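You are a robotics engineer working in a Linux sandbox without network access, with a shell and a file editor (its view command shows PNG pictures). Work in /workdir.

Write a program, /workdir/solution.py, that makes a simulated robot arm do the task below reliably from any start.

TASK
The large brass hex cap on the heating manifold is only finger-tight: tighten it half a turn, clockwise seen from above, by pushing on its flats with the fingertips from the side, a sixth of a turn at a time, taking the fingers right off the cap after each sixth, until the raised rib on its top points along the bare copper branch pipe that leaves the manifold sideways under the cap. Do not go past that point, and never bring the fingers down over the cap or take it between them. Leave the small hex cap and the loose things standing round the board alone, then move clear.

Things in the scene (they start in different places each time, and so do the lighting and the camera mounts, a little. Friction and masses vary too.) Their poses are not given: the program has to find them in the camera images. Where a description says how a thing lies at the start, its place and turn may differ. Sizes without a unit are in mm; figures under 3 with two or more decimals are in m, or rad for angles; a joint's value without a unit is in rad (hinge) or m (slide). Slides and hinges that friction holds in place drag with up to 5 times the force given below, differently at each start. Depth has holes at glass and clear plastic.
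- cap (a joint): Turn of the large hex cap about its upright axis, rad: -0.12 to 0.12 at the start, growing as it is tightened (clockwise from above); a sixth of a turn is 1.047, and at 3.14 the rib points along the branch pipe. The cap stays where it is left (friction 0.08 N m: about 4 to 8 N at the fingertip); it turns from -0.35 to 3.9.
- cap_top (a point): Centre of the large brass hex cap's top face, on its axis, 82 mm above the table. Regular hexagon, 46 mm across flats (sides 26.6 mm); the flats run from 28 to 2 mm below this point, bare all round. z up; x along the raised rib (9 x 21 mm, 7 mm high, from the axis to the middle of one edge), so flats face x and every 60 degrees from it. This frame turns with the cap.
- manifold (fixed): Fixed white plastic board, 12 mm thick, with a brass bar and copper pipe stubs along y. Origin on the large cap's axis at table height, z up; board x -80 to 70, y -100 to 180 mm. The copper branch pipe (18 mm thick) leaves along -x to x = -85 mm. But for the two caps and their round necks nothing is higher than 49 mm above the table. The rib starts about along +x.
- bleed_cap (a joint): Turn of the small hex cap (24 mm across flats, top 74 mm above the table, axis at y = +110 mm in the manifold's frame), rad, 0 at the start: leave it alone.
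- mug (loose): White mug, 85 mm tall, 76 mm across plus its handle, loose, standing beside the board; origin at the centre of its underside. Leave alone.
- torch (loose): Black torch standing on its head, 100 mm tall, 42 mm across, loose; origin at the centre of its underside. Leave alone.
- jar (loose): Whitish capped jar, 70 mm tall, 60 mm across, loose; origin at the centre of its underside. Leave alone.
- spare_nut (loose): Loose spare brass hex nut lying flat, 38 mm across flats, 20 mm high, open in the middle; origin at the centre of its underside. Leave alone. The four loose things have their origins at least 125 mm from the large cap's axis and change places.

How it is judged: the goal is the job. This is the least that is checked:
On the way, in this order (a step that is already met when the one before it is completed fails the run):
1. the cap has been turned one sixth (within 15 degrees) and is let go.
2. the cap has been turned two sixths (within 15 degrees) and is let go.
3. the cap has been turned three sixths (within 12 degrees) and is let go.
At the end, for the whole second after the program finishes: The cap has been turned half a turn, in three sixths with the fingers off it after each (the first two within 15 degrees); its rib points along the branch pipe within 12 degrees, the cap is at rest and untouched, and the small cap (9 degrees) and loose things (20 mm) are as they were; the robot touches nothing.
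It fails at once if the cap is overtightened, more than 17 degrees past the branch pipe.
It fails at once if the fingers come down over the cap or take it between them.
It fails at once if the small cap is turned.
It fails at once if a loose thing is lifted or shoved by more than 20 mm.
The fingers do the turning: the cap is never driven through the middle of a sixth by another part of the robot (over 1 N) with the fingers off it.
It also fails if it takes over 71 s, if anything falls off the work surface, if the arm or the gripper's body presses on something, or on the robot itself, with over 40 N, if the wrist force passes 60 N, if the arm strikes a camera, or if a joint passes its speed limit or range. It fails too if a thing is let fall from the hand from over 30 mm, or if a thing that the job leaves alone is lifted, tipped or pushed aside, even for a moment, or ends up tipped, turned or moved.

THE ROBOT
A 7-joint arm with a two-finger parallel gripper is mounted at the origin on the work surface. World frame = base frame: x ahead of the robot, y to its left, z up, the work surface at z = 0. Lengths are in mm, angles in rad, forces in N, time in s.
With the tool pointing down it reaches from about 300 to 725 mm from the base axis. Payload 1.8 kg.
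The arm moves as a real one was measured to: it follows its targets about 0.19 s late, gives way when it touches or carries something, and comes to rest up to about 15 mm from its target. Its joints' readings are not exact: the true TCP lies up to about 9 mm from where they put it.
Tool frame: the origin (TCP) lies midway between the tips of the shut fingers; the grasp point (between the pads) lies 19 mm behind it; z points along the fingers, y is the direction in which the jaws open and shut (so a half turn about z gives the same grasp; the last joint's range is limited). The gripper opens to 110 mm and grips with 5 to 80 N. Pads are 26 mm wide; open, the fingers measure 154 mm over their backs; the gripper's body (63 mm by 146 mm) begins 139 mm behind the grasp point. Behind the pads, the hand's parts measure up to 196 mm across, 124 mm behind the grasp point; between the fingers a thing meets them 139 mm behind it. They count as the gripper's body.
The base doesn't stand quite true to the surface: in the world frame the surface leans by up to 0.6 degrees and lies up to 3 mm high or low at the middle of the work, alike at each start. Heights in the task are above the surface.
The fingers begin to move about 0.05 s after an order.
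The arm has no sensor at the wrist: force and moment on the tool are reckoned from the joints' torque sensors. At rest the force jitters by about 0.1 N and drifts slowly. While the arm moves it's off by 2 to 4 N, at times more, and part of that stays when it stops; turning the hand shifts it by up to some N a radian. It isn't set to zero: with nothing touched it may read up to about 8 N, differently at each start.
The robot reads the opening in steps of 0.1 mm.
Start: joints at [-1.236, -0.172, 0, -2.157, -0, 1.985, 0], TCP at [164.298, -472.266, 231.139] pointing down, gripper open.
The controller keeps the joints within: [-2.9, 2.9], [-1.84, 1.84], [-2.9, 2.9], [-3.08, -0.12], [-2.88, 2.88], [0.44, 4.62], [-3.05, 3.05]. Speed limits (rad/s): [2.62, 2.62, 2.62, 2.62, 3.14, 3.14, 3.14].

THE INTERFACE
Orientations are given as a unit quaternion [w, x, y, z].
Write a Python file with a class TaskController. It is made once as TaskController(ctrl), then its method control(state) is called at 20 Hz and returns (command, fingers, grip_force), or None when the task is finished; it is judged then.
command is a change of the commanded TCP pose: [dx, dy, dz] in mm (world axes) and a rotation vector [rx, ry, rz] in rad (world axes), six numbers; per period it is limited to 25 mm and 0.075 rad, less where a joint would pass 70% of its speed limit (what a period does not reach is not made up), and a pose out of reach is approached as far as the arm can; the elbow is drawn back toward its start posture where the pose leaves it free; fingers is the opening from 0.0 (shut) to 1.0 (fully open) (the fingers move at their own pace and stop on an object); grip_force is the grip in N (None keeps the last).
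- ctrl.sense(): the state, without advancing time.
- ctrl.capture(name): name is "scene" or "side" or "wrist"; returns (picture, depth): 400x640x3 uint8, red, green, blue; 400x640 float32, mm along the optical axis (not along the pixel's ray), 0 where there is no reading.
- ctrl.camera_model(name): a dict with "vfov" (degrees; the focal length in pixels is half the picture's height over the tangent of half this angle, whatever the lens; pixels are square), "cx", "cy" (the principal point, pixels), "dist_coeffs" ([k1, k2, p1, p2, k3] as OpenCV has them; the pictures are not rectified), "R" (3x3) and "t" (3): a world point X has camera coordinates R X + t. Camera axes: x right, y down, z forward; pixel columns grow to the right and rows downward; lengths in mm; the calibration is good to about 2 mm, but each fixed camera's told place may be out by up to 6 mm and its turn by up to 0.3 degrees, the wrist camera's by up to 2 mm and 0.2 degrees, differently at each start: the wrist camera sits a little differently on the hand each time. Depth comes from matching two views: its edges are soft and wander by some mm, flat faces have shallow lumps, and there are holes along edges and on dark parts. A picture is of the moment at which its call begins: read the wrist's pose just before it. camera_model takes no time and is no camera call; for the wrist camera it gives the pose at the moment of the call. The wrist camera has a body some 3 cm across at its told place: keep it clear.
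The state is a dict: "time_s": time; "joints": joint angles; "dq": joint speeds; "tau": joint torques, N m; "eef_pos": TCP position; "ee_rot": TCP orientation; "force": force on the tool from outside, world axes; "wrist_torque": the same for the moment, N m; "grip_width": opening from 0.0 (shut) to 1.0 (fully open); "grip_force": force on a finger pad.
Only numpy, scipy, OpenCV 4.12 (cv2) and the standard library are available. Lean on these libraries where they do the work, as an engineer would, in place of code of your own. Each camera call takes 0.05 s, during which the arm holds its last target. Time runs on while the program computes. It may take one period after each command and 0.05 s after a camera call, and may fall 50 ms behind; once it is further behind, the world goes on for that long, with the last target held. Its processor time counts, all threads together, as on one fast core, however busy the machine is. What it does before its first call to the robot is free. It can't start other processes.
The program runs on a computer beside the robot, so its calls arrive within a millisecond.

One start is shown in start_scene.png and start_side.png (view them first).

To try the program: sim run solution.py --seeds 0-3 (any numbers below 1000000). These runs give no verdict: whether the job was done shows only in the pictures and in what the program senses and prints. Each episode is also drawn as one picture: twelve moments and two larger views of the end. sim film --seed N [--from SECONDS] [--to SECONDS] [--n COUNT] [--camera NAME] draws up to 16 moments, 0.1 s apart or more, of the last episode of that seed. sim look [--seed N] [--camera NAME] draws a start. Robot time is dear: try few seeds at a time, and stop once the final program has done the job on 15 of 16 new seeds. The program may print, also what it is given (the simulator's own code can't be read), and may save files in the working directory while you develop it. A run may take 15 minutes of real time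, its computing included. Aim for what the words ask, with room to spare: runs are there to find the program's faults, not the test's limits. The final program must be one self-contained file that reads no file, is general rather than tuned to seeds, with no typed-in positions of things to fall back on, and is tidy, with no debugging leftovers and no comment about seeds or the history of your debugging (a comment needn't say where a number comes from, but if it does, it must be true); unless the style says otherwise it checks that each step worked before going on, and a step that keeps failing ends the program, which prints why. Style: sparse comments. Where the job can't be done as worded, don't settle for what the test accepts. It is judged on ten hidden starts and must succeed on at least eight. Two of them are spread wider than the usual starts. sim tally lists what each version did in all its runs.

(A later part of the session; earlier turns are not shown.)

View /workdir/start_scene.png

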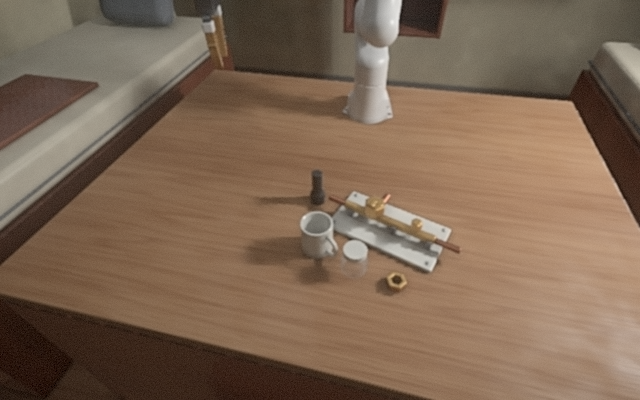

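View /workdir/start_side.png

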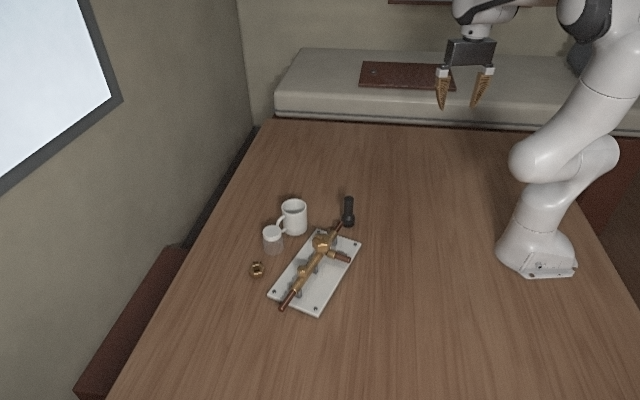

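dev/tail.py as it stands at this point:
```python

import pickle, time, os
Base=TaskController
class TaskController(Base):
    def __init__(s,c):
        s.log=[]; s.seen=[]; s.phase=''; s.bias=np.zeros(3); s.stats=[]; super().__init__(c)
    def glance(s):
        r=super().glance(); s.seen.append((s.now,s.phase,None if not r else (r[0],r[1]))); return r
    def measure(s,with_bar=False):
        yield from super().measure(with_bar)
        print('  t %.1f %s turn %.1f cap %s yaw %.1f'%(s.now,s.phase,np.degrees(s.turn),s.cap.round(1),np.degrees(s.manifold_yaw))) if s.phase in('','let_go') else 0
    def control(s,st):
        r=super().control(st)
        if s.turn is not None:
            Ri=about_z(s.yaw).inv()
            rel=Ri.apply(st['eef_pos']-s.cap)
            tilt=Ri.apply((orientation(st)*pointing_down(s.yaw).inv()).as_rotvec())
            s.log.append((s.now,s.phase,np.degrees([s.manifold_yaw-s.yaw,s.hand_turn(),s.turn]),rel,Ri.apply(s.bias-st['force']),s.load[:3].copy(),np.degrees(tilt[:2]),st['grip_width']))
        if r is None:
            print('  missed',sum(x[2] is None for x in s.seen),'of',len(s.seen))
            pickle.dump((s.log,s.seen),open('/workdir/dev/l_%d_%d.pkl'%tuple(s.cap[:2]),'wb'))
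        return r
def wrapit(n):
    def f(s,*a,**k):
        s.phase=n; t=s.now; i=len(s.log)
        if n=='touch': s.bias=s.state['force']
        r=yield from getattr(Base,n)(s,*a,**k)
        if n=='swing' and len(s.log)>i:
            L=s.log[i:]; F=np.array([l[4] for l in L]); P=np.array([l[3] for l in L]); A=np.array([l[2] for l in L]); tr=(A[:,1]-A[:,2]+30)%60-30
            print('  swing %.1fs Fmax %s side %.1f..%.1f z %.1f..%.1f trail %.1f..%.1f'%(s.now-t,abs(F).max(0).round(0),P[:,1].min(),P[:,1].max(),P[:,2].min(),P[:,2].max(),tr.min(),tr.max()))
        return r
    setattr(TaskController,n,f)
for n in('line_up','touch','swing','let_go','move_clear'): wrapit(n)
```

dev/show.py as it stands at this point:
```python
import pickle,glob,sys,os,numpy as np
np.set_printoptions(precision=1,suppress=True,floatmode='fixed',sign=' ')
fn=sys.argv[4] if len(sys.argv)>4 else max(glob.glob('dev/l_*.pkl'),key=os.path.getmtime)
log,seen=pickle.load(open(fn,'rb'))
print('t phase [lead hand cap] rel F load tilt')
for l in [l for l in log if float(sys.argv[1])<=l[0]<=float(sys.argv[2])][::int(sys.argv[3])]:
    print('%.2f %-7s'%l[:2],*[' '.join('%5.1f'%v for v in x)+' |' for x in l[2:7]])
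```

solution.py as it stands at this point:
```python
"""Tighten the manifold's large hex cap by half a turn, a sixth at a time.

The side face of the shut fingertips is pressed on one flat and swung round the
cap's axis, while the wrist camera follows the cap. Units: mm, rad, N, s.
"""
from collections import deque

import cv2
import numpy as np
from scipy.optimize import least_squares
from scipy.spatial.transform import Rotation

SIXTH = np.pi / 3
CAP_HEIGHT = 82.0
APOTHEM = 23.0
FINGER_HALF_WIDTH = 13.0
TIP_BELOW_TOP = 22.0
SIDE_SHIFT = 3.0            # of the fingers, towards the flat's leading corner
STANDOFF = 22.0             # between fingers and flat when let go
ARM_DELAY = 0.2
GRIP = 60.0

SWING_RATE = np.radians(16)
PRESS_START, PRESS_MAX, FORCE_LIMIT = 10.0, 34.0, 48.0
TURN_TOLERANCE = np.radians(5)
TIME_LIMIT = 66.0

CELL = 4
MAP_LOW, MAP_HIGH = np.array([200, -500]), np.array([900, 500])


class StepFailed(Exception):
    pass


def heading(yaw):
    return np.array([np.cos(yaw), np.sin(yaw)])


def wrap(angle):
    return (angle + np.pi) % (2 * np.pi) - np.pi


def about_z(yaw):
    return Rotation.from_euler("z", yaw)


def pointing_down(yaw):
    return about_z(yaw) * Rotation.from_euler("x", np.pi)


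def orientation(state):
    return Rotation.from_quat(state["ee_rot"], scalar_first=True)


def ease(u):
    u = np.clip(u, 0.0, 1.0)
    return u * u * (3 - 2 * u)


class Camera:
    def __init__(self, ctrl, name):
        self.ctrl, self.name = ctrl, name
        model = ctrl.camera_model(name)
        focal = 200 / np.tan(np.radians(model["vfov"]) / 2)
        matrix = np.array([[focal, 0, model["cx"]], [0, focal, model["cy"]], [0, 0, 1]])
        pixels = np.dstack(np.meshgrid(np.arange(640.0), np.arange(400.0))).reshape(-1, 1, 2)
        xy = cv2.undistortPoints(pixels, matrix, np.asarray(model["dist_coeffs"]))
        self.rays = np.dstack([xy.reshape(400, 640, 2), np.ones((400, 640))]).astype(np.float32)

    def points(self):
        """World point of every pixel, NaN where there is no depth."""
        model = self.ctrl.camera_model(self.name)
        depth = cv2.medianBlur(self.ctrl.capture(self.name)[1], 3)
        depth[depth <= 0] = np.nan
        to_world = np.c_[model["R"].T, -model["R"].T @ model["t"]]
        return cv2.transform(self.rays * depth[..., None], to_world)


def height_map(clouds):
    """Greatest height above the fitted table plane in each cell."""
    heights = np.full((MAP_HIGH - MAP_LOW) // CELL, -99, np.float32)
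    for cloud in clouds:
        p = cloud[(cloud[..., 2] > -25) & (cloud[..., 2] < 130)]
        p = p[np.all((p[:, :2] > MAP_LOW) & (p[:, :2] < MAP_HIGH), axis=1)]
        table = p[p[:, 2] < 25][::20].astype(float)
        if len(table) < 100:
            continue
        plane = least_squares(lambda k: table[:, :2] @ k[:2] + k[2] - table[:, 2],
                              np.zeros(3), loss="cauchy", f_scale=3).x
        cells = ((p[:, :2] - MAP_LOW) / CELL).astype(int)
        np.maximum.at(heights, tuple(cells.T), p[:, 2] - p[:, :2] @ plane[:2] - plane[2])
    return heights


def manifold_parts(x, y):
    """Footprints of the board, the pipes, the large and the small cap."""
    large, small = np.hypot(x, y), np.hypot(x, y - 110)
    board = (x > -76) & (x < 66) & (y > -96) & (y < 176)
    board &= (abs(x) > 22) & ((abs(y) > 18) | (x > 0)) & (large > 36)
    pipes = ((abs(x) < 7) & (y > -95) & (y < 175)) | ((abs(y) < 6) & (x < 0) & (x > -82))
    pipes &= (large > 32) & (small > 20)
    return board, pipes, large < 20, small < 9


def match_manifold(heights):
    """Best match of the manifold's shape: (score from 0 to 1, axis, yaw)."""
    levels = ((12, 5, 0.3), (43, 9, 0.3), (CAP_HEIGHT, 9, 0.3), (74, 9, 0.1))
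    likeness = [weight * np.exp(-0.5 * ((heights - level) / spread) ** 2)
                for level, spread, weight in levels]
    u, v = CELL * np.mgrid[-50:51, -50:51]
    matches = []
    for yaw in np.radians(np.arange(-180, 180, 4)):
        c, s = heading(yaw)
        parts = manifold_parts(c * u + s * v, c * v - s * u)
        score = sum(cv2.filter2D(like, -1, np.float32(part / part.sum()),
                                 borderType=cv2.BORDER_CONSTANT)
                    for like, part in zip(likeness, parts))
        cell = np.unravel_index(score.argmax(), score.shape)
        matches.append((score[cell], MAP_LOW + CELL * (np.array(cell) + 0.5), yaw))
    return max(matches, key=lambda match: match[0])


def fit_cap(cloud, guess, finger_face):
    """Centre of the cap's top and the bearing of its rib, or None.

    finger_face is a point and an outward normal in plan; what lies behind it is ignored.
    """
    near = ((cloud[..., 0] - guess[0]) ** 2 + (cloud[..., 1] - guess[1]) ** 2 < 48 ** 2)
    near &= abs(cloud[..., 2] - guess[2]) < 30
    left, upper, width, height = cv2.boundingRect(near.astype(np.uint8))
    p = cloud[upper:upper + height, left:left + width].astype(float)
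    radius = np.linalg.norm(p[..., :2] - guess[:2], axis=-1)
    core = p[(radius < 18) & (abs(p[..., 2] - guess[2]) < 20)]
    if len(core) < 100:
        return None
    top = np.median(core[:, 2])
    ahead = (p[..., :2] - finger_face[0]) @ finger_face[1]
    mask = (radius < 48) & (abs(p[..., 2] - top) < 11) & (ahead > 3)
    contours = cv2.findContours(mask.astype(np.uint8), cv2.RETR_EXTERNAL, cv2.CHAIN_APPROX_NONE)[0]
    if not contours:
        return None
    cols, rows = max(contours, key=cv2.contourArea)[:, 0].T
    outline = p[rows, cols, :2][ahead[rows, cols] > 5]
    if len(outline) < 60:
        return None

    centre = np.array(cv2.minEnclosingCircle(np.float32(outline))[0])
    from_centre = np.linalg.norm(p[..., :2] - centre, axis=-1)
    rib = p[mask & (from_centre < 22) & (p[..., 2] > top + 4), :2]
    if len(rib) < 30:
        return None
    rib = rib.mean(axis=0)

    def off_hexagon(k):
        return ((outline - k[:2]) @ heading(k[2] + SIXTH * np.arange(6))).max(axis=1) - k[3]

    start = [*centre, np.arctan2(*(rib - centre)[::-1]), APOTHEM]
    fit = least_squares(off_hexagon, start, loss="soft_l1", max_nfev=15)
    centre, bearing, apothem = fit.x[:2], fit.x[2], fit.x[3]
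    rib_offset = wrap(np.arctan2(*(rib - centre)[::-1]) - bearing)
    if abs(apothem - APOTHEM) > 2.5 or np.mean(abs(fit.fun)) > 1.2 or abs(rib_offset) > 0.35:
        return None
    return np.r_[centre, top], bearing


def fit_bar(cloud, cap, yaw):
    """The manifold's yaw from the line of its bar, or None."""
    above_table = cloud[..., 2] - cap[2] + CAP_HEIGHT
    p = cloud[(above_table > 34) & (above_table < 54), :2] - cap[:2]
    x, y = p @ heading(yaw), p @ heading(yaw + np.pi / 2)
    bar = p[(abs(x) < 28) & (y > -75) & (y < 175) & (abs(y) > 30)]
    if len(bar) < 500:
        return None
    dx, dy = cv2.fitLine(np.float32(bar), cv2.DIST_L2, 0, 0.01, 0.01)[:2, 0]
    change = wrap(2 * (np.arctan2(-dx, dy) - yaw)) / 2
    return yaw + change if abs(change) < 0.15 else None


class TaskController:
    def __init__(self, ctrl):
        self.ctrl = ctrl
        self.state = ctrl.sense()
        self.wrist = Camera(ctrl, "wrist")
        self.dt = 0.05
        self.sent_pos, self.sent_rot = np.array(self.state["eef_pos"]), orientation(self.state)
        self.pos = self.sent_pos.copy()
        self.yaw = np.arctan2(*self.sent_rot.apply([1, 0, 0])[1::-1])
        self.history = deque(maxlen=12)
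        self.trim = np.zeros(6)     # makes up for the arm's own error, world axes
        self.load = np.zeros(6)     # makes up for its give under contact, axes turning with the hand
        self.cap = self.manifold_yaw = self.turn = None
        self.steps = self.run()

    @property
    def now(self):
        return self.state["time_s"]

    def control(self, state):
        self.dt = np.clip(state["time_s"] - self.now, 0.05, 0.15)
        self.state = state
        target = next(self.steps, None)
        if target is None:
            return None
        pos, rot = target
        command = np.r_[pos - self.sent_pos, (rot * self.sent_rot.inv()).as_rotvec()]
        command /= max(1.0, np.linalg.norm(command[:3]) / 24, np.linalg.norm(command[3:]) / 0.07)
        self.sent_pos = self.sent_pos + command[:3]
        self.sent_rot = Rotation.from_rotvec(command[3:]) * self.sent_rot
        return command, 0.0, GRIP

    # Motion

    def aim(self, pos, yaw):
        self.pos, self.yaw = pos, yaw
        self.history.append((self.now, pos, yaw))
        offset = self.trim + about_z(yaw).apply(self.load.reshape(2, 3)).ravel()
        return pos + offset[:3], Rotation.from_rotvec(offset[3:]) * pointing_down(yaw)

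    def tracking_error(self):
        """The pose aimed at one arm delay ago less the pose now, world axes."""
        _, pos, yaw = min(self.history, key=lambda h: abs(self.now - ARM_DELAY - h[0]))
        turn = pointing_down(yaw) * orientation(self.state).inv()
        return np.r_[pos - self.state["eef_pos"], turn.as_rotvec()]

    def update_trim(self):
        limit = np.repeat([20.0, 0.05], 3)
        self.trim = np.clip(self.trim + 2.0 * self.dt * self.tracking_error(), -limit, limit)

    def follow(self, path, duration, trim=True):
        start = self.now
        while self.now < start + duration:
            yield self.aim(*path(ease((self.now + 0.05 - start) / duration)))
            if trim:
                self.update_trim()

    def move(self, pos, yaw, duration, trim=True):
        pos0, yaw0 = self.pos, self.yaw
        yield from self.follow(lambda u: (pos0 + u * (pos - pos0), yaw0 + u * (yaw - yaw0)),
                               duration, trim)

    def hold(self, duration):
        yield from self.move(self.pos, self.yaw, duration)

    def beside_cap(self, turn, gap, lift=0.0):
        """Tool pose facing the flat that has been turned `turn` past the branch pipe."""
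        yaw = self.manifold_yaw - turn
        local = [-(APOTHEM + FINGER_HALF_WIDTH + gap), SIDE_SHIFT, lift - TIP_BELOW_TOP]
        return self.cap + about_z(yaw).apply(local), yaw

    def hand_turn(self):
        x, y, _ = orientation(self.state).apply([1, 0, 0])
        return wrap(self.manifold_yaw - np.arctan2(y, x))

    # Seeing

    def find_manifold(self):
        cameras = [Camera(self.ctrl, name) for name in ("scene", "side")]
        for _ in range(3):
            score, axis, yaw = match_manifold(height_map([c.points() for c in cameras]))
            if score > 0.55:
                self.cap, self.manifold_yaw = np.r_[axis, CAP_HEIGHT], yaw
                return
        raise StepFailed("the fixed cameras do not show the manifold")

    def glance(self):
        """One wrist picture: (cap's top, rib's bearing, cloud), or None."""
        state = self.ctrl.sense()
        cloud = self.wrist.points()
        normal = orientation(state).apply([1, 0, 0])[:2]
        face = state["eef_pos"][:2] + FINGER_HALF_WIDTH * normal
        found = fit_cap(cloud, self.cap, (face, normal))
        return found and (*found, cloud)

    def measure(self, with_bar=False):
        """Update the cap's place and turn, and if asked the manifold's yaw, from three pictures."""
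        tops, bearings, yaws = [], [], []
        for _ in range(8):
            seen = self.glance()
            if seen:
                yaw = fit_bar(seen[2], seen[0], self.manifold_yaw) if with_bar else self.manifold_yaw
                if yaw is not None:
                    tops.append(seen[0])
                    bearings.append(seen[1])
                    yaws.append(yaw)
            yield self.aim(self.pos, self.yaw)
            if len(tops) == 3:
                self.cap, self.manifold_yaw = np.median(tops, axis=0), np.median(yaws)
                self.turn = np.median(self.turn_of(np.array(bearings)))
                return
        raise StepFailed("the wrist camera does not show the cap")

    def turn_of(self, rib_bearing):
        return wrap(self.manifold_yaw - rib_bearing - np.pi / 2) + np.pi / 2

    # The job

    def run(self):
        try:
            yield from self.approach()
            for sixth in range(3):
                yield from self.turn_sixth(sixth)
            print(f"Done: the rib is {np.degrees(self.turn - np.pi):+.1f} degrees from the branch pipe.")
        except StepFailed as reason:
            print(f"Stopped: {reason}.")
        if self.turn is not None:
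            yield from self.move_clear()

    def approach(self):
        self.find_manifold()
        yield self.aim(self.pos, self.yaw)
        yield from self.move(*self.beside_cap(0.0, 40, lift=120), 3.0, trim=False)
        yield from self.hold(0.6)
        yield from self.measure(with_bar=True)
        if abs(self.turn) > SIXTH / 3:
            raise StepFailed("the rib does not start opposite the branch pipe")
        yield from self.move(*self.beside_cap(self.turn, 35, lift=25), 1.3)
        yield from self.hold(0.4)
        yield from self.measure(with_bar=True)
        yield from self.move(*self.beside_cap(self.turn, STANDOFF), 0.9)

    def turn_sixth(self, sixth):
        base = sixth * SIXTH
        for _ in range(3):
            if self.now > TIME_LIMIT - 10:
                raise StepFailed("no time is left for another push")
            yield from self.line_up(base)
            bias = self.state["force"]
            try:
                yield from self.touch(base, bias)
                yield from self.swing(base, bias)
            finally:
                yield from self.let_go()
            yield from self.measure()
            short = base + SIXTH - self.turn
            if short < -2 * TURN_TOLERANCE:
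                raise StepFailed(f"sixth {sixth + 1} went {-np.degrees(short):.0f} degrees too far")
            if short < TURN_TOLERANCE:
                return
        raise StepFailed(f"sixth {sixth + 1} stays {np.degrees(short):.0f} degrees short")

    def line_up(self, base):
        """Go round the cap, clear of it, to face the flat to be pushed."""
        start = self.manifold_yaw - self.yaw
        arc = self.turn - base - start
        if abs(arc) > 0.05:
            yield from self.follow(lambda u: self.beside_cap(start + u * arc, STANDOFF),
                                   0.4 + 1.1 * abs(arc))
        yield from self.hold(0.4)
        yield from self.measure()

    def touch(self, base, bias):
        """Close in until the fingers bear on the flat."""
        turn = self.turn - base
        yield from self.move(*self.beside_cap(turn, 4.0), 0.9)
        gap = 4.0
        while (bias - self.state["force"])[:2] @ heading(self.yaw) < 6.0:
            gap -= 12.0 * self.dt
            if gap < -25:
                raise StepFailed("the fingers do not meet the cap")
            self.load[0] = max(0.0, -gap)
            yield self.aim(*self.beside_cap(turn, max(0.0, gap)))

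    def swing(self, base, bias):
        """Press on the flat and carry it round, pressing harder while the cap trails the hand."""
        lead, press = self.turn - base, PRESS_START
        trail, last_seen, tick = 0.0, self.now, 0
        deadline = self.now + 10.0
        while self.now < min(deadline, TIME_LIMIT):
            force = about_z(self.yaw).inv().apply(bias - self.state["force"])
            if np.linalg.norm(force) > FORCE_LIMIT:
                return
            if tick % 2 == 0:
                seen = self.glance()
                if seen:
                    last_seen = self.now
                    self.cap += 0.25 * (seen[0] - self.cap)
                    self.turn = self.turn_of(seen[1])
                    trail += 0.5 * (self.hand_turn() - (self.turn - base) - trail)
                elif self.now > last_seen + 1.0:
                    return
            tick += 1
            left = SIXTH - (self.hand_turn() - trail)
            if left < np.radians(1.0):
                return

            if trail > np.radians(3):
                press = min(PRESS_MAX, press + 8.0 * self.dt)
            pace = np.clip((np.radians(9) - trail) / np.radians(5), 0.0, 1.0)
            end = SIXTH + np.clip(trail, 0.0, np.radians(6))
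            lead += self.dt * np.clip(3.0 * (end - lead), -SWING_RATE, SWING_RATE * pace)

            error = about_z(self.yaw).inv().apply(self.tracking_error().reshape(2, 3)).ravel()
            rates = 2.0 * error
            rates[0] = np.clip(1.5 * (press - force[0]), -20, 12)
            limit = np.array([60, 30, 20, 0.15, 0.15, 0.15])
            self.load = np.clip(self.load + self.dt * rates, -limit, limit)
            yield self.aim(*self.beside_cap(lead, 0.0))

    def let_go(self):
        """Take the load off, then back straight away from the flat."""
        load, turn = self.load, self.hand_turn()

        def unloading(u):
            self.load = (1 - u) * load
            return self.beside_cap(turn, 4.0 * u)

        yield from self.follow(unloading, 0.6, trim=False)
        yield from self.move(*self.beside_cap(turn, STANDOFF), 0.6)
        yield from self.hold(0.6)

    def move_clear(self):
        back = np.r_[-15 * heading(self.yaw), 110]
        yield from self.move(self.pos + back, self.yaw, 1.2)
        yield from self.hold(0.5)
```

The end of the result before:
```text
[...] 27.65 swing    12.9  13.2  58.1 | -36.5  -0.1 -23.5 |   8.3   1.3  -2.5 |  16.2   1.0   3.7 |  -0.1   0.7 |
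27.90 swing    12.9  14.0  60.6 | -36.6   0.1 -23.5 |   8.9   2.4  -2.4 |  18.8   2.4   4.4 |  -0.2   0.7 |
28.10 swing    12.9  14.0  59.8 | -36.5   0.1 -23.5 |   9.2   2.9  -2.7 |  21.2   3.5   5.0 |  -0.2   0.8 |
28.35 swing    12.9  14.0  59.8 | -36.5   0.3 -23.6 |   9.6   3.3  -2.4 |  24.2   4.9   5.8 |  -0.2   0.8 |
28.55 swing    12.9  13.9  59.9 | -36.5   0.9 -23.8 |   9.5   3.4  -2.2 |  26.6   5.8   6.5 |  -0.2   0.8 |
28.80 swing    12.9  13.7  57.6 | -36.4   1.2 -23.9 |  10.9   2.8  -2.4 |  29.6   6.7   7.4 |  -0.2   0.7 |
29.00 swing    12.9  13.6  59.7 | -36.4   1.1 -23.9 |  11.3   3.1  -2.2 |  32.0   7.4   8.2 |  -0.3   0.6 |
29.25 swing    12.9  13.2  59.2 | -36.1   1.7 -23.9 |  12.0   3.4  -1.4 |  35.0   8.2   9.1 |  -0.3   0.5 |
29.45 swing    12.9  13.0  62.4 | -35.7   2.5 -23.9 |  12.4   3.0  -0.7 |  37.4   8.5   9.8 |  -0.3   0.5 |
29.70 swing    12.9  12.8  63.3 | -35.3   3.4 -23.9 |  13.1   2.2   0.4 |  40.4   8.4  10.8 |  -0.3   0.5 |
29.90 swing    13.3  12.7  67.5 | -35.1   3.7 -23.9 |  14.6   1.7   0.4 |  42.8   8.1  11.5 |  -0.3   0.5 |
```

```bash
cd /workdir; cat > dev/ed.py <<'E'
s=open('solution.py').read()
a=s.index("    def touch(self"); b=s.index("    def let_go(self")
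s=s[:a]+'''    def bearing_force(self, bias):
        """Force of the fingers on the cap: into the flat, along it, up."""
        return about_z(self.yaw).inv().apply(bias - self.state["force"])

    def offset_from_flat(self):
        """The fingers' place from where they should bear: into the flat, along it, up."""
        pos, yaw = self.beside_cap(self.hand_turn(), 0.0)
        return about_z(yaw).inv().apply(self.state["eef_pos"] - pos)

    def touch(self, base, bias):
        """Lay the fingers on the flat and lean on it."""
        turn = self.turn - base
        yield from self.move(*self.beside_cap(turn, 2.0), 0.9)
        yield from self.hold(0.2)
        start = self.now
        while self.now < start + 1.0:
            u = ease((self.now - start) / 0.8)
            self.load[:2] = self.press * u, DRAG * self.press * u ** 3
            if self.offset_from_flat()[0] > 10:
                raise StepFailed("the fingers do not meet the cap")
            yield self.aim(*self.beside_cap(turn, 2.0 * (1 - u)))
        if self.bearing_force(bias)[0] < 4.0:
            raise StepFailed("the fingers do not bear on the cap")

    def swing(self, base, bias):
        """Carry the flat round, pressing harder while the cap trails the hand."""
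        lead, drag = self.turn - base, DRAG
        trail, last_seen, tick = 0.0, self.now, 0
        deadline = min(self.now + 9.0, TIME_LIMIT)
        while self.now < deadline:
            if tick % 2 == 0:
                seen = self.glance()
                if seen:
                    last_seen = self.now
                    self.cap += 0.25 * (seen[0] - self.cap)
                    self.turn = self.turn_of(seen[1])
                    trail += 0.5 * (self.hand_turn() - (self.turn - base) - trail)
            tick += 1
            force = np.linalg.norm(self.bearing_force(bias))
            offset = self.offset_from_flat()
            if self.hand_turn() - trail > SIXTH - np.radians(1.0):
                return
            if force > FORCE_LIMIT or np.any(abs(offset) > [10, 12, 8]) or self.now > last_seen + 1.0:
                return

            if force > FORCE_WORKING:
                self.press -= 15.0 * self.dt
            elif trail > np.radians(3):
                self.press = min(PRESS_MAX, self.press + 25.0 * self.dt)
            if offset[1] > 6 or trail < -np.radians(4):
                drag = max(0.0, drag - 0.4 * self.dt)
            elif trail > np.radians(3):
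                drag = min(DRAG_MAX, drag + 0.1 * self.dt)
            pace = np.clip((np.radians(8) - trail) / np.radians(5), 0.0, 1.0)
            end = SIXTH + np.clip(trail, 0.0, np.radians(6))
            lead += self.dt * np.clip(3.0 * (end - lead), -SWING_RATE, SWING_RATE * pace)

            error = about_z(self.yaw).inv().apply(self.tracking_error()[3:])
            self.load[:2] = self.press, drag * self.press
            self.load[2] -= 4.0 * self.dt * (offset[2] - np.clip(offset[2], -2.5, 2.5))
            self.load[3:] = np.clip(self.load[3:] + 1.5 * self.dt * error, -0.1, 0.1)
            yield self.aim(*self.beside_cap(lead, 0.0))

'''+s[b:]
s=s.replace('''PRESS_START, PRESS_MAX, FORCE_LIMIT = 10.0, 34.0, 48.0
''','''# The arm is soft, about 0.4 N/mm, so it presses by aiming this far into the flat.
PRESS_START, PRESS_MAX = 42.0, 85.0
DRAG, DRAG_MAX = 0.3, 0.45  # aim along the flat, as a share of the press
FORCE_WORKING, FORCE_LIMIT = 34.0, 45.0
''').replace("SWING_RATE = np.radians(16)","SWING_RATE = np.radians(18)").replace("ARM_DELAY = 0.2","ARM_DELAY = 0.25")
s=s.replace('''        self.cap = self.manifold_yaw''','''        self.press = PRESS_START
        self.cap = self.manifold_yaw''')
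s=s.replace("self.beside_cap(start + u * arc, STANDOFF),\n","self.beside_cap(start + u * arc, STANDOFF, lift=4),\n")
s=s.replace("self.beside_cap(self.turn, STANDOFF), 0.9","self.beside_cap(self.turn, STANDOFF, lift=4), 0.9")
s=s.replace("self.beside_cap(turn, STANDOFF), 0.6","self.beside_cap(turn, STANDOFF, lift=4), 0.6")
open('solution.py','w').write(s)
E
python3 dev/ed.py; sed -i "s/trail %.1f..%.1f'%(/trail %.1f..%.1f load %s'%(/; s/tr.min(),tr.max()))/tr.min(),tr.max(),s.load[:3].round(0)))/" dev/tail.py; cat solution.py dev/tail.py > dev/t.py; sim run dev/t.py --seeds 0-2; python3 dev/show.py 8 22 3 dev/l_53*.pkl
```

```text
seed 0: ran (40.54 s, 0.89 s of it while the program computed)
  peaks (forces smoothed over 0.04 s; joint_speed as a share of its limit): {'wrist_N': 36.57, 'joint_speed': 0.33}
  printed:
      t 5.0  turn 2.3 cap [534.   48.7  90.3] yaw -27.3
      t 7.0  turn 1.3 cap [533.   51.7  90.2] yaw -27.2
      swing 3.8s Fmax [23.  7. 10.] side 0.6..10.5 z -27.0..-20.8 trail -2.0..12.0 load [61. 14. 24.]
      t 16.6 let_go turn 60.2 cap [533.2  54.7  90. ] yaw -27.2
      swing 4.6s Fmax [30.  8. 16.] side 1.5..8.9 z -29.2..-17.3 trail -2.7..13.2 load [85.  7. 24.]
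      t 27.8 let_go turn 122.5 cap [533.4  55.   90. ] yaw -27.2
      swing 3.3s Fmax [31. 12. 19.] side 0.1..10.3 z -28.5..-19.4 trail -4.6..2.7 load [74.  4. 29.]
      t 37.5 let_go turn 178.5 cap [533.4  54.6  90. ] yaw -27.2
    Done: the rib is -1.5 degrees from the branch pipe.
      missed 0 of 105
seed 1: ran (54.39 s, 0.84 s of it while the program computed)
  peaks (forces smoothed over 0.04 s; joint_speed as a share of its limit): {'wrist_N': 34.67, 'joint_speed': 0.34}
  printed:
      t 4.9  turn -0.1 cap [650.1  50.8  89.4] yaw -19.5
      t 6.9  turn 0.6 cap [649.2  53.5  89.4] yaw -19.2
      swing 5.8s Fmax [25. 12. 13.] side 0.4..12.2 z -28.0..-21.2 trail -0.3..15.8 load [85. 33. 39.]
      t 18.6 let_go turn 30.2 cap [649.6  54.1  89.4] yaw -19.2
      swing 0.7s Fmax [32. 14. 12.] side 1.8..8.4 z -26.0..-21.6 trail -2.5..1.5 load [83. 20.  0.]
      t 24.3 let_go turn 45.8 cap [649.6  54.2  89.4] yaw -19.2
      swing 0.9s Fmax [26. 12.  7.] side 2.6..12.4 z -25.2..-21.6 trail -1.8..2.2 load [83. 12.  1.]
      t 30.7 let_go turn 57.9 cap [650.   54.1  89.4] yaw -19.2
      swing 4.0s Fmax [29. 17. 14.] side -3.4..7.1 z -27.4..-22.0 trail -2.9..10.3 load [85. 31. 26.]
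      t 41.3 let_go turn 123.0 cap [649.9  54.2  89.3] yaw -19.2
      swing 3.6s Fmax [30. 16. 15.] side -2.9..6.0 z -26.8..-21.9 trail -1.0..9.6 load [85. 31. 22.]
      t 51.4 let_go turn 181.9 cap [649.9  54.1  89.4] yaw -19.2
    Done: the rib is +1.9 degrees from the branch pipe.
      missed 0 of 140
seed 2: ran (51.64 s, 0.84 s of it while the program computed)
  peaks (forces smoothed over 0.04 s; joint_speed as a share of its limit): {'wrist_N': 34.12, 'joint_speed': 0.34}
  printed:
      t 4.9  turn 6.3 cap [617.1 -71.   90.9] yaw -23.3
      t 6.9  turn 4.2 cap [616.8 -67.5  90.5] yaw -23.2
      swing 9.0s Fmax [26.  9. 12.] side 0.2..13.0 z -27.6..-21.5 trail -5.5..13.2 load [85.  0. 24.]
      t 21.8 let_go turn 50.8 cap [617.2 -65.2  90.3] yaw -23.2
      swing 0.8s Fmax [27. 14.  7.] side -2.8..8.3 z -26.6..-22.3 trail -1.4..1.1 load [85. 22.  1.]
      t 28.2 let_go turn 62.5 cap [617.2 -65.   90.4] yaw -23.2
      swing 3.6s Fmax [31. 12. 17.] side -2.5..5.3 z -26.7..-21.8 trail -1.2..3.9 load [77. 23. 20.]
      t 38.3 let_go turn 119.7 cap [617.4 -65.1  90.3] yaw -23.2
      swing 3.8s Fmax [29. 12. 16.] side -2.2..5.2 z -26.4..-22.2 trail -1.3..5.5 load [74. 22. 19.]
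      t 48.6 let_go turn 180.9 cap [617.4 -65.1  90.4] yaw -23.2
    Done: the rib is +0.9 degrees from the branch pipe.
      missed 0 of 147
seed 0 drawn, picture: /workdir/pics/film_11_0.png
seed 1 drawn, picture: /workdir/pics/film_11_1.png
seed 2 drawn, picture: /workdir/pics/film_11_2.png
3 run
t phase [lead hand cap] rel F load tilt
8.04 line_up   1.3   2.2   1.3 | -60.9   1.0 -19.7 |   3.2  -1.3   3.7 |   0.0   0.0   0.0 |  -0.2  -0.1 |
8.19 line_up   1.3   2.1   1.3 | -61.0   1.1 -20.6 |   3.1  -1.1   3.4 |   0.0   0.0   0.0 |  -0.2  -0.0 |
8.39 line_up   1.3   1.7   1.3 | -60.0   1.8 -19.7 |   4.1   0.1   3.4 |   0.0   0.0   0.0 |  -0.1  -0.1 |
8.64 touch     1.3   1.5   2.4 | -58.0   1.5 -18.5 |   0.1   0.2  -0.1 |   0.0   0.0   0.0 |  -0.0  -0.2 |
8.79 touch     1.5   1.5   2.4 | -57.8   1.3 -18.4 |   0.2   0.2   0.1 |   0.0   0.0   0.0 |   0.0  -0.2 |
8.94 touch     1.7   1.6   2.4 | -56.4   1.2 -18.1 |   0.8   0.5   0.1 |   0.0   0.0   0.0 |   0.1  -0.3 |
9.09 touch     2.0   1.7   2.4 | -52.7   1.4 -18.1 |   1.3   1.4   0.3 |   0.0   0.0   0.0 |   0.1  -0.3 |
9.24 touch     2.2   1.9   2.4 | -47.8   1.8 -18.9 |   1.0   0.6  -0.6 |   0.0   0.0   0.0 |   0.2  -0.3 |
9.39 touch     2.4   2.1   2.4 | -42.8   2.6 -20.3 |   0.5  -0.6   0.6 |   0.0   0.0   0.0 |   0.3  -0.2 |
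9.54 touch     2.4   2.3   2.4 | -38.9   3.6 -21.9 |  -0.5   0.6   0.9 |   0.0   0.0   0.0 |   0.3  -0.2 |
9.69 touch     2.4   2.4   2.4 | -37.1   4.4 -23.1 |  -0.3   1.5   0.3 |   0.0   0.0   0.0 |   0.3  -0.1 |
9.84 touch     2.4   2.3   2.4 | -36.7   5.0 -23.5 |  -0.6   1.6  -0.3 |   3.9   0.0   0.0 |   0.2  -0.1 |
9.99 touch     2.4   2.3   2.4 | -35.5   5.3 -23.1 |   0.2   2.3  -0.3 |  13.3   0.4   0.0 |   0.3  -0.2 |
10.14 touch     2.4   2.2   2.4 | -33.8   5.3 -23.2 |   6.7   0.0  -3.2 |  24.9   2.6   0.0 |   0.2  -0.0 |
10.29 touch     2.4   2.0   2.4 | -33.5   5.1 -23.2 |   9.9   1.1  -3.9 |  35.4   7.6   0.0 |  -0.3   0.5 |
10.44 touch     2.4   2.0   2.4 | -33.4   4.9 -23.0 |  14.2   2.2  -5.6 |  41.5  12.2   0.0 |  -1.0   1.5 |
10.59 touch     2.4   2.0   2.4 | -33.3   4.7 -23.1 |  16.4   3.3  -7.1 |  42.0  12.6   0.0 |  -1.6   2.5 |
10.79 swing     5.1   2.0   3.0 | -34.1   3.7 -24.0 |  16.5   4.7  -8.0 |  42.0  12.6   0.0 |  -2.1   3.0 |
10.99 swing     8.7   2.7   3.6 | -35.0   1.9 -24.4 |  15.7   3.0  -6.4 |  42.0  12.6   0.0 |  -2.3   3.0 |
11.24 swing    13.2   6.6   2.6 | -35.3   0.6 -24.5 |  17.5   5.7  -6.1 |  42.0  12.6   0.0 |  -2.3   2.7 |
11.44 swing    16.8  10.5  11.6 | -35.3   2.0 -25.1 |  17.4   5.5  -7.5 |  42.0  12.6   0.3 |  -2.0   2.0 |
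11.69 swing    21.3  16.0  14.0 | -35.3   3.8 -26.7 |  16.4   4.6  -7.5 |  42.0  12.6   2.0 |  -1.2   1.0 |
11.89 swing    24.9  20.0  19.5 | -35.3   4.4 -27.0 |  14.7   3.1  -5.2 |  42.0  12.6   3.9 |  -0.5   0.5 |
12.14 swing    29.4  24.8  23.2 | -35.4   4.6 -27.0 |  13.9   2.3  -0.7 |  42.0  12.6   6.4 |  -0.0   0.1 |
12.34 swing    33.0  28.5  27.3 | -35.3   4.3 -27.0 |  14.9   1.3   1.3 |  42.0  12.6   8.4 |   0.3  -0.1 |
12.59 swing    37.5  33.0  27.4 | -35.7   2.7 -26.9 |  13.7  -1.2   4.7 |  42.0  12.6  10.8 |   0.4  -0.3 |
12.79 swing    39.9  36.3  27.8 | -35.8   1.9 -26.9 |  13.5  -2.9   6.0 |  47.0  15.0  12.7 |   0.5  -0.5 |
13.04 swing    40.5  39.5  27.5 | -35.5   3.2 -26.8 |  15.0  -1.3   6.3 |  53.3  18.4  15.1 |   0.6  -0.5 |
13.24 swing    41.2  40.3  40.9 | -34.0   7.5 -26.8 |  18.0   0.9   4.6 |  58.3  21.3  17.0 |   0.8  -0.6 |
13.49 swing    45.4  41.4  41.9 | -34.1   5.7 -26.7 |  21.2   3.9   7.4 |  60.8  22.8  19.2 |   0.3  -0.4 |
13.69 swing    49.0  44.2  44.8 | -34.2   5.3 -26.7 |  20.3   2.6   7.5 |  60.8  22.8  20.9 |   0.0  -0.3 |
13.94 swing    53.5  48.7  48.0 | -34.3   5.1 -26.5 |  22.2   3.1  10.1 |  60.8  22.8  23.0 |   0.1  -0.2 |
14.14 swing    56.7  52.2  53.7 | -34.4   6.5 -24.7 |  22.3   1.1   9.9 |  60.8  21.6  23.8 |   0.3  -0.2 |
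14.39 swing    58.6  56.4  56.4 | -33.8  10.2 -21.2 |  21.2  -1.8  10.3 |  60.8  15.5  23.8 |   0.8  -0.1 |
14.59 let_go   57.9  58.3  58.3 | -33.5  11.6 -20.4 |  20.9  -4.1  11.4 |  56.3  13.2  22.0 |   0.9  -0.1 |
14.74 let_go   57.9  58.5  58.3 | -33.7  11.6 -20.4 |  18.3  -4.6  11.5 |  37.9   8.9  14.8 |   0.9  -0.1 |
14.89 let_go   57.9  58.4  58.3 | -34.3  11.6 -20.4 |  10.4  -4.2   5.9 |  15.7   3.7   6.2 |   0.9  -0.1 |
15.04 let_go   57.9  58.4  58.3 | -35.0  11.5 -20.4 |   1.9  -4.6   2.3 |   1.2   0.3   0.5 |   0.9  -0.1 |
15.19 let_go   57.9  58.1  58.3 | -35.6  11.3 -20.8 |  -1.5  -5.6   0.3 |   0.0   0.0   0.0 |   0.9  -0.1 |
15.34 let_go   57.9  57.9  58.3 | -37.7  10.4 -22.2 |  -1.9  -6.1   0.7 |   0.0   0.0   0.0 |   0.8  -0.1 |
15.49 let_go   57.9  57.4  58.3 | -41.9   9.8 -22.8 |  -1.9  -5.2   0.4 |   0.0   0.0   0.0 |   0.7  -0.1 |
15.64 let_go   57.9  56.8  58.3 | -48.2   8.4 -23.0 |  -1.1  -8.6   1.5 |   0.0   0.0   0.0 |   0.6  -0.1 |
15.79 let_go   57.9  56.5  58.3 | -54.3   6.3 -23.3 |   0.1  -6.9   1.5 |   0.0   0.0   0.0 |   0.3  -0.1 |
15.94 let_go   57.9  56.7  58.3 | -57.3   4.7 -23.7 |   0.8  -6.3   0.8 |   0.0   0.0   0.0 |   0.1  -0.1 |
16.09 let_go   57.9  57.0  58.3 | -57.5   4.0 -23.5 |   0.7  -6.3   0.7 |   0.0   0.0   0.0 |  -0.0  -0.1 |
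16.24 let_go   57.9  57.3  58.3 | -57.5   3.9 -22.4 |   0.1  -6.3   0.4 |   0.0   0.0   0.0 |  -0.1  -0.1 |
16.44 let_go   57.9  57.6  58.3 | -57.4   3.8 -20.2 |   0.1  -5.9   1.1 |   0.0   0.0   0.0 |  -0.0  -0.1 |
16.69 line_up  57.2  57.8  60.2 | -56.1   5.0 -18.5 |   0.4  -6.1   1.7 |   0.0   0.0   0.0 |   0.0  -0.1 |
16.84 line_up  53.7  57.7  60.2 | -56.0   8.3 -18.4 |  -0.4  -6.6   1.6 |   0.0   0.0   0.0 |  -0.0  -0.1 |
16.99 line_up  47.9  56.6  60.2 | -56.6  13.6 -18.2 |  -2.8  -6.5   1.3 |   0.0   0.0   0.0 |  -0.1  -0.1 |
17.14 line_up  40.5  52.5  60.2 | -56.0  19.5 -17.6 |  -1.9  -6.2   0.3 |   0.0   0.0   0.0 |  -0.1  -0.1 |
17.29 line_up  32.1  46.1  60.2 | -55.0  21.4 -17.7 |  -3.1  -6.0   1.2 |   0.0   0.0   0.0 |  -0.4  -0.0 |
17.44 line_up  23.6  38.3  60.2 | -55.8  20.1 -17.9 |  -3.3  -2.8   0.8 |   0.0   0.0   0.0 |  -0.8   0.1 |
17.59 line_up  15.4  29.8  60.2 | -57.9  17.4 -17.4 |  -0.8  -3.2   2.0 |   0.0   0.0   0.0 |  -1.0   0.4 |
17.74 line_up   8.4  21.3  60.2 | -60.1  13.6 -16.5 |   0.5  -2.2  -0.0 |   0.0   0.0   0.0 |  -1.2   0.7 |
17.89 line_up   3.2  13.5  60.2 | -60.9  10.2 -15.8 |  -2.0  -2.9   1.6 |   0.0   0.0   0.0 |  -1.0   0.7 |
18.04 line_up   0.4   7.1  60.2 | -60.6   6.4 -15.8 |  -2.3  -2.5  -0.6 |   0.0   0.0   0.0 |  -0.7   0.5 |
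18.19 line_up   0.2   2.7  60.2 | -60.1   2.3 -16.3 |   0.1   0.0   1.2 |   0.0   0.0   0.0 |  -0.4   0.2 |
18.34 line_up   0.2   0.7  60.2 | -59.7   0.9 -16.8 |  -1.1   1.0   1.1 |   0.0   0.0   0.0 |  -0.3   0.0 |
18.49 line_up   0.2  -0.0  60.2 | -59.3   1.2 -17.1 |  -1.0   0.4  -0.3 |   0.0   0.0   0.0 |  -0.2  -0.1 |
18.69 line_up   0.2  -0.3  60.2 | -58.8   1.6 -16.9 |  -0.3   0.5  -0.0 |   0.0   0.0   0.0 |  -0.1  -0.2 |
18.94 touch     0.2  -0.3  59.9 | -59.3   3.8 -16.9 |  -0.1   0.1  -0.0 |   0.0   0.0   0.0 |  -0.1  -0.2 |
19.09 touch     0.1  -0.3  59.9 | -59.3   3.8 -16.9 |  -0.2   0.1   0.1 |   0.0   0.0   0.0 |  -0.1  -0.2 |
19.24 touch     0.1  -0.3  59.9 | -58.4   3.5 -16.8 |   0.9  -0.9   0.1 |   0.0   0.0   0.0 |  -0.1  -0.3 |
19.39 touch     0.0  -0.2  59.9 | -56.3   1.9 -16.6 |   1.2  -0.2   1.1 |   0.0   0.0   0.0 |   0.0  -0.4 |
19.54 touch    -0.1  -0.2  59.9 | -53.3  -0.3 -16.7 |   0.3  -1.8  -0.1 |   0.0   0.0   0.0 |   0.1  -0.4 |
19.69 touch    -0.1  -0.1  59.9 | -48.8  -1.3 -17.6 |   0.8  -0.9  -1.4 |   0.0   0.0   0.0 |   0.1  -0.4 |
19.84 touch    -0.1  -0.1  59.9 | -43.7  -0.4 -19.1 |   1.2  -0.5  -0.1 |   0.0   0.0   0.0 |   0.2  -0.3 |
19.99 touch    -0.1  -0.1  59.9 | -40.0   1.4 -21.0 |   0.7  -0.7  -1.2 |   0.0   0.0   0.0 |   0.2  -0.3 |
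20.14 touch    -0.1  -0.1  59.9 | -38.0   2.8 -22.5 |   1.4  -1.3  -0.5 |   5.6   0.0   0.0 |   0.1  -0.2 |
20.29 touch    -0.1  -0.1  59.9 | -35.5   3.9 -22.9 |   1.5  -0.2   0.4 |  19.2   0.6   0.0 |   0.1  -0.2 |
20.44 touch    -0.1  -0.1  59.9 | -33.8   4.4 -23.5 |   7.9   1.1  -3.5 |  36.0   3.8   0.0 |   0.2   0.2 |
20.59 touch    -0.1  -0.2  59.9 | -33.6   4.3 -23.5 |  13.3   1.5  -5.4 |  51.3  10.9   0.0 |  -0.1   1.3 |
20.74 touch    -0.1  -0.1  59.9 | -33.4   4.0 -23.2 |  18.5   4.1  -7.8 |  60.1  17.6   0.0 |  -0.8   2.9 |
20.89 touch    -0.1   0.0  59.9 | -33.4   4.4 -23.5 |  22.5   6.4  -9.5 |  60.8  18.2   0.0 |  -1.6   4.5 |
21.09 swing     2.6   0.2  62.3 | -34.3   3.9 -24.2 |  22.6   7.8 -10.5 |  60.8  18.2   0.0 |  -2.2   5.4 |
21.29 swing     6.2   0.9  62.5 | -35.2   2.1 -24.3 |  21.7   6.7  -9.0 |  60.8  18.2   0.0 |  -2.4   5.4 |
21.54 swing    10.7   4.9  64.2 | -35.2   2.1 -24.7 |  24.4   7.5 -12.2 |  60.8  18.2   0.1 |  -2.4   4.8 |
21.74 swing    14.3   8.9  70.7 | -35.7   4.4 -26.9 |  23.3   6.5 -10.5 |  60.8  18.2   1.3 |  -1.5   3.4 |
21.99 swing    18.8  14.1  72.3 | -35.8   7.1 -29.1 |  22.7   6.4  -8.1 |  60.8  12.2   5.5 |  -0.3   1.9 |
```

```bash
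cd /workdir; sed -i "s/st\['grip_width'\]))/st['grip_width'],st,s.sent_pos.copy(),s.sent_rot.as_quat(),s.trim.copy()))/" dev/tail.py; rm dev/l_*; cat solution.py dev/tail.py > dev/t.py; sim run dev/t.py --seeds 3-5; ls dev/l_*
cat > dev/fit.py <<'E'
import pickle,glob,numpy as np
from scipy.spatial.transform import Rotation as R
np.set_printoptions(precision=2,suppress=True,linewidth=150)
for fn in sorted(glob.glob('dev/l_*.pkl')):
    log,_=pickle.load(open(fn,'rb'))
    t=np.array([l[0] for l in log]); ph=np.array([l[1] for l in log])
    P=np.array([l[8]['eef_pos'] for l in log]); Q=R.from_quat([l[8]['ee_rot'] for l in log],scalar_first=True)
    F=np.array([l[8]['force'] for l in log]); SP=np.array([l[9] for l in log]); SQ=R.from_quat([l[10] for l in log])
    j=np.clip(np.searchsorted(t,t-.25),0,len(t)-1)
    h=np.radians([l[2][1] for l in log]); rel=np.array([l[3] for l in log])
    free=(rel[:,0]<-42)&(t>8)&(ph!='move_clear'); B=np.c_[np.ones(len(t)),np.cos(h),np.sin(h)]
    cb=np.linalg.lstsq(B[free],F[free],rcond=None)[0]; Fc=B@cb-F
    Z=R.from_euler('z',np.arctan2(P[:,1],P[:,0])).inv()
    D=np.c_[Z.apply(SP[j]-P),1000*Z.apply((SQ[j]*Q.inv()).as_rotvec())]; Fr=Z.apply(Fc)
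    use=(t>8)&(ph!='move_clear')&(ph!='line_up')
    A=np.c_[Fr,np.ones(len(t))][use]; C=np.linalg.lstsq(A,D[use],rcond=None)[0]
    print(fn,'free res',Fc[free].std(0),'bias change',(np.array([0,-.5,.866])@cb)); print(C.T,(A@C-D[use]).std(0))
E
python3 dev/fit.py
```

```text
seed 3: ran (42.54 s, 0.94 s of it while the program computed)
  peaks (forces smoothed over 0.04 s; joint_speed as a share of its limit): {'wrist_N': 34.96, 'joint_speed': 0.35}
  printed:
      t 5.0  turn -5.9 cap [ 550.1 -101.4   87.7] yaw -26.7
      t 7.0  turn -5.5 cap [550.  -97.9  88.2] yaw -26.6
      swing 6.6s Fmax [28.  9. 12.] side -0.6..9.2 z -27.4..-18.7 trail -1.8..11.7 load [85. 11. 29.]
      t 19.4 let_go turn 64.1 cap [549.8 -95.6  88.7] yaw -26.6
      swing 3.4s Fmax [32. 12. 17.] side -1.2..7.5 z -28.0..-21.7 trail -2.2..5.5 load [71. 21. 27.]
      t 29.4 let_go turn 121.6 cap [549.7 -95.7  88.7] yaw -26.6
      swing 3.6s Fmax [29. 11. 17.] side -2.8..7.1 z -28.4..-19.8 trail -1.0..4.5 load [69. 21. 31.]
      t 39.5 let_go turn 182.3 cap [549.8 -95.7  88.7] yaw -26.6
    Done: the rib is +2.3 degrees from the branch pipe.
      missed 0 of 117
seed 4: ran (39.63 s, 0.97 s of it while the program computed)
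  peaks (forces smoothed over 0.04 s; joint_speed as a share of its limit): {'wrist_N': 29.45, 'joint_speed': 0.34}
  printed:
      t 5.0  turn 2.0 cap [598.3  -4.3  86.9] yaw -23.8
      t 7.1  turn 3.1 cap [597.5  -0.8  87.1] yaw -23.6
      swing 3.7s Fmax [22.  8. 11.] side -1.5..7.6 z -27.2..-20.7 trail -1.6..10.5 load [57. 21. 23.]
      t 16.6 let_go turn 59.4 cap [596.7   0.7  87.1] yaw -23.6
      swing 3.5s Fmax [27.  9. 15.] side -1.4..7.6 z -27.7..-20.1 trail -2.1..3.5 load [57. 17. 26.]
      t 26.7 let_go turn 120.1 cap [596.8   0.9  87.1] yaw -23.6
      swing 3.5s Fmax [27. 10. 13.] side -1.8..6.4 z -27.6..-21.6 trail -2.4..2.8 load [57. 17. 25.]
      t 36.6 let_go turn 180.0 cap [596.9   0.7  87.1] yaw -23.6
    Done: the rib is -0.0 degrees from the branch pipe.
      missed 0 of 97
seed 5: ran (60.63 s, 0.92 s of it while the program computed)
  peaks (forces smoothed over 0.04 s; joint_speed as a share of its limit): {'wrist_N': 35.35, 'joint_speed': 0.34}
  printed:
      t 5.0  turn 3.9 cap [673.9  12.2  86.8] yaw -12.4
      t 7.0  turn 5.5 cap [672.2  15.4  87.3] yaw -12.0
      swing 9.0s Fmax [28. 13. 11.] side -2.1..9.4 z -27.9..-21.7 trail 0.2..14.6 load [85.  3. 31.]
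      t 22.0 let_go turn 35.5 cap [670.8  16.3  87.5] yaw -12.0
      swing 3.6s Fmax [29. 16. 15.] side -3.2..9.7 z -27.0..-20.7 trail -1.1..13.2 load [85. 19. 25.]
      t 31.1 let_go turn 61.5 cap [670.   16.7  87.5] yaw -12.0
      swing 4.3s Fmax [32. 15. 18.] side -4.3..9.2 z -29.1..-22.1 trail -3.0..10.1 load [85. 33. 31.]
      t 42.0 let_go turn 122.4 cap [669.9  16.5  87.5] yaw -12.0
      swing 9.0s Fmax [30. 14. 17.] side -4.7..10.6 z -29.0..-22.2 trail -0.1..11.5 load [85.  0. 33.]
      t 57.6 let_go turn 174.3 cap [669.9  16.5  87.5] yaw -12.0
    Stopped: no time is left for another push.
      missed 5 of 205
seed 3 drawn, picture: /workdir/pics/film_14_3.png
seed 4 drawn, picture: /workdir/pics/film_14_4.png
seed 5 drawn, picture: /workdir/pics/film_14_5.png
3 run
dev/l_549_-95.pkl
dev/l_596_0.pkl
dev/l_669_16.pkl
dev/l_549_-95.pkl free res [0.69 0.67 0.68] bias change [ 2.15 -1.29 -0.09]
[[ 3.08 -0.06  0.71 -2.72]
 [ 0.08  2.89 -0.18 -3.76]
 [ 0.47 -0.44  1.27  1.3 ]
 [ 0.28  3.2  -0.45 -7.6 ]
 [-5.91  1.57 -0.12  6.54]
 [-0.63  1.23 -0.15  0.94]] [ 5.29  5.19  2.79 11.22 19.54 10.61]
dev/l_596_0.pkl free res [0.78 0.65 0.69] bias change [-2.28  1.64  0.23]
[[ 2.91 -0.24  0.7  -3.34]
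 [ 0.02  2.85 -0.32 -2.04]
 [ 0.02 -0.82  0.75  0.74]
 [ 0.22  3.08 -0.44 -4.01]
 [-4.79  2.01  1.16  7.08]
 [-0.15  2.37  0.29  5.79]] [ 4.53  4.29  2.37  6.33 16.2  12.7 ]
dev/l_669_16.pkl free res [0.83 0.8  0.63] bias change [2.65 1.38 0.08]
[[ 3.38  0.25  0.57 -3.62]
 [ 0.05  3.25 -0.23 -3.41]
 [ 0.58 -0.2   1.76  1.58]
 [ 0.43  4.48 -0.06 -9.52]
 [-6.87  0.54  0.37  1.04]
 [-0.36  1.08  0.76  2.7 ]] [ 5.97  6.07  3.36 12.79 24.09 12.81]
```

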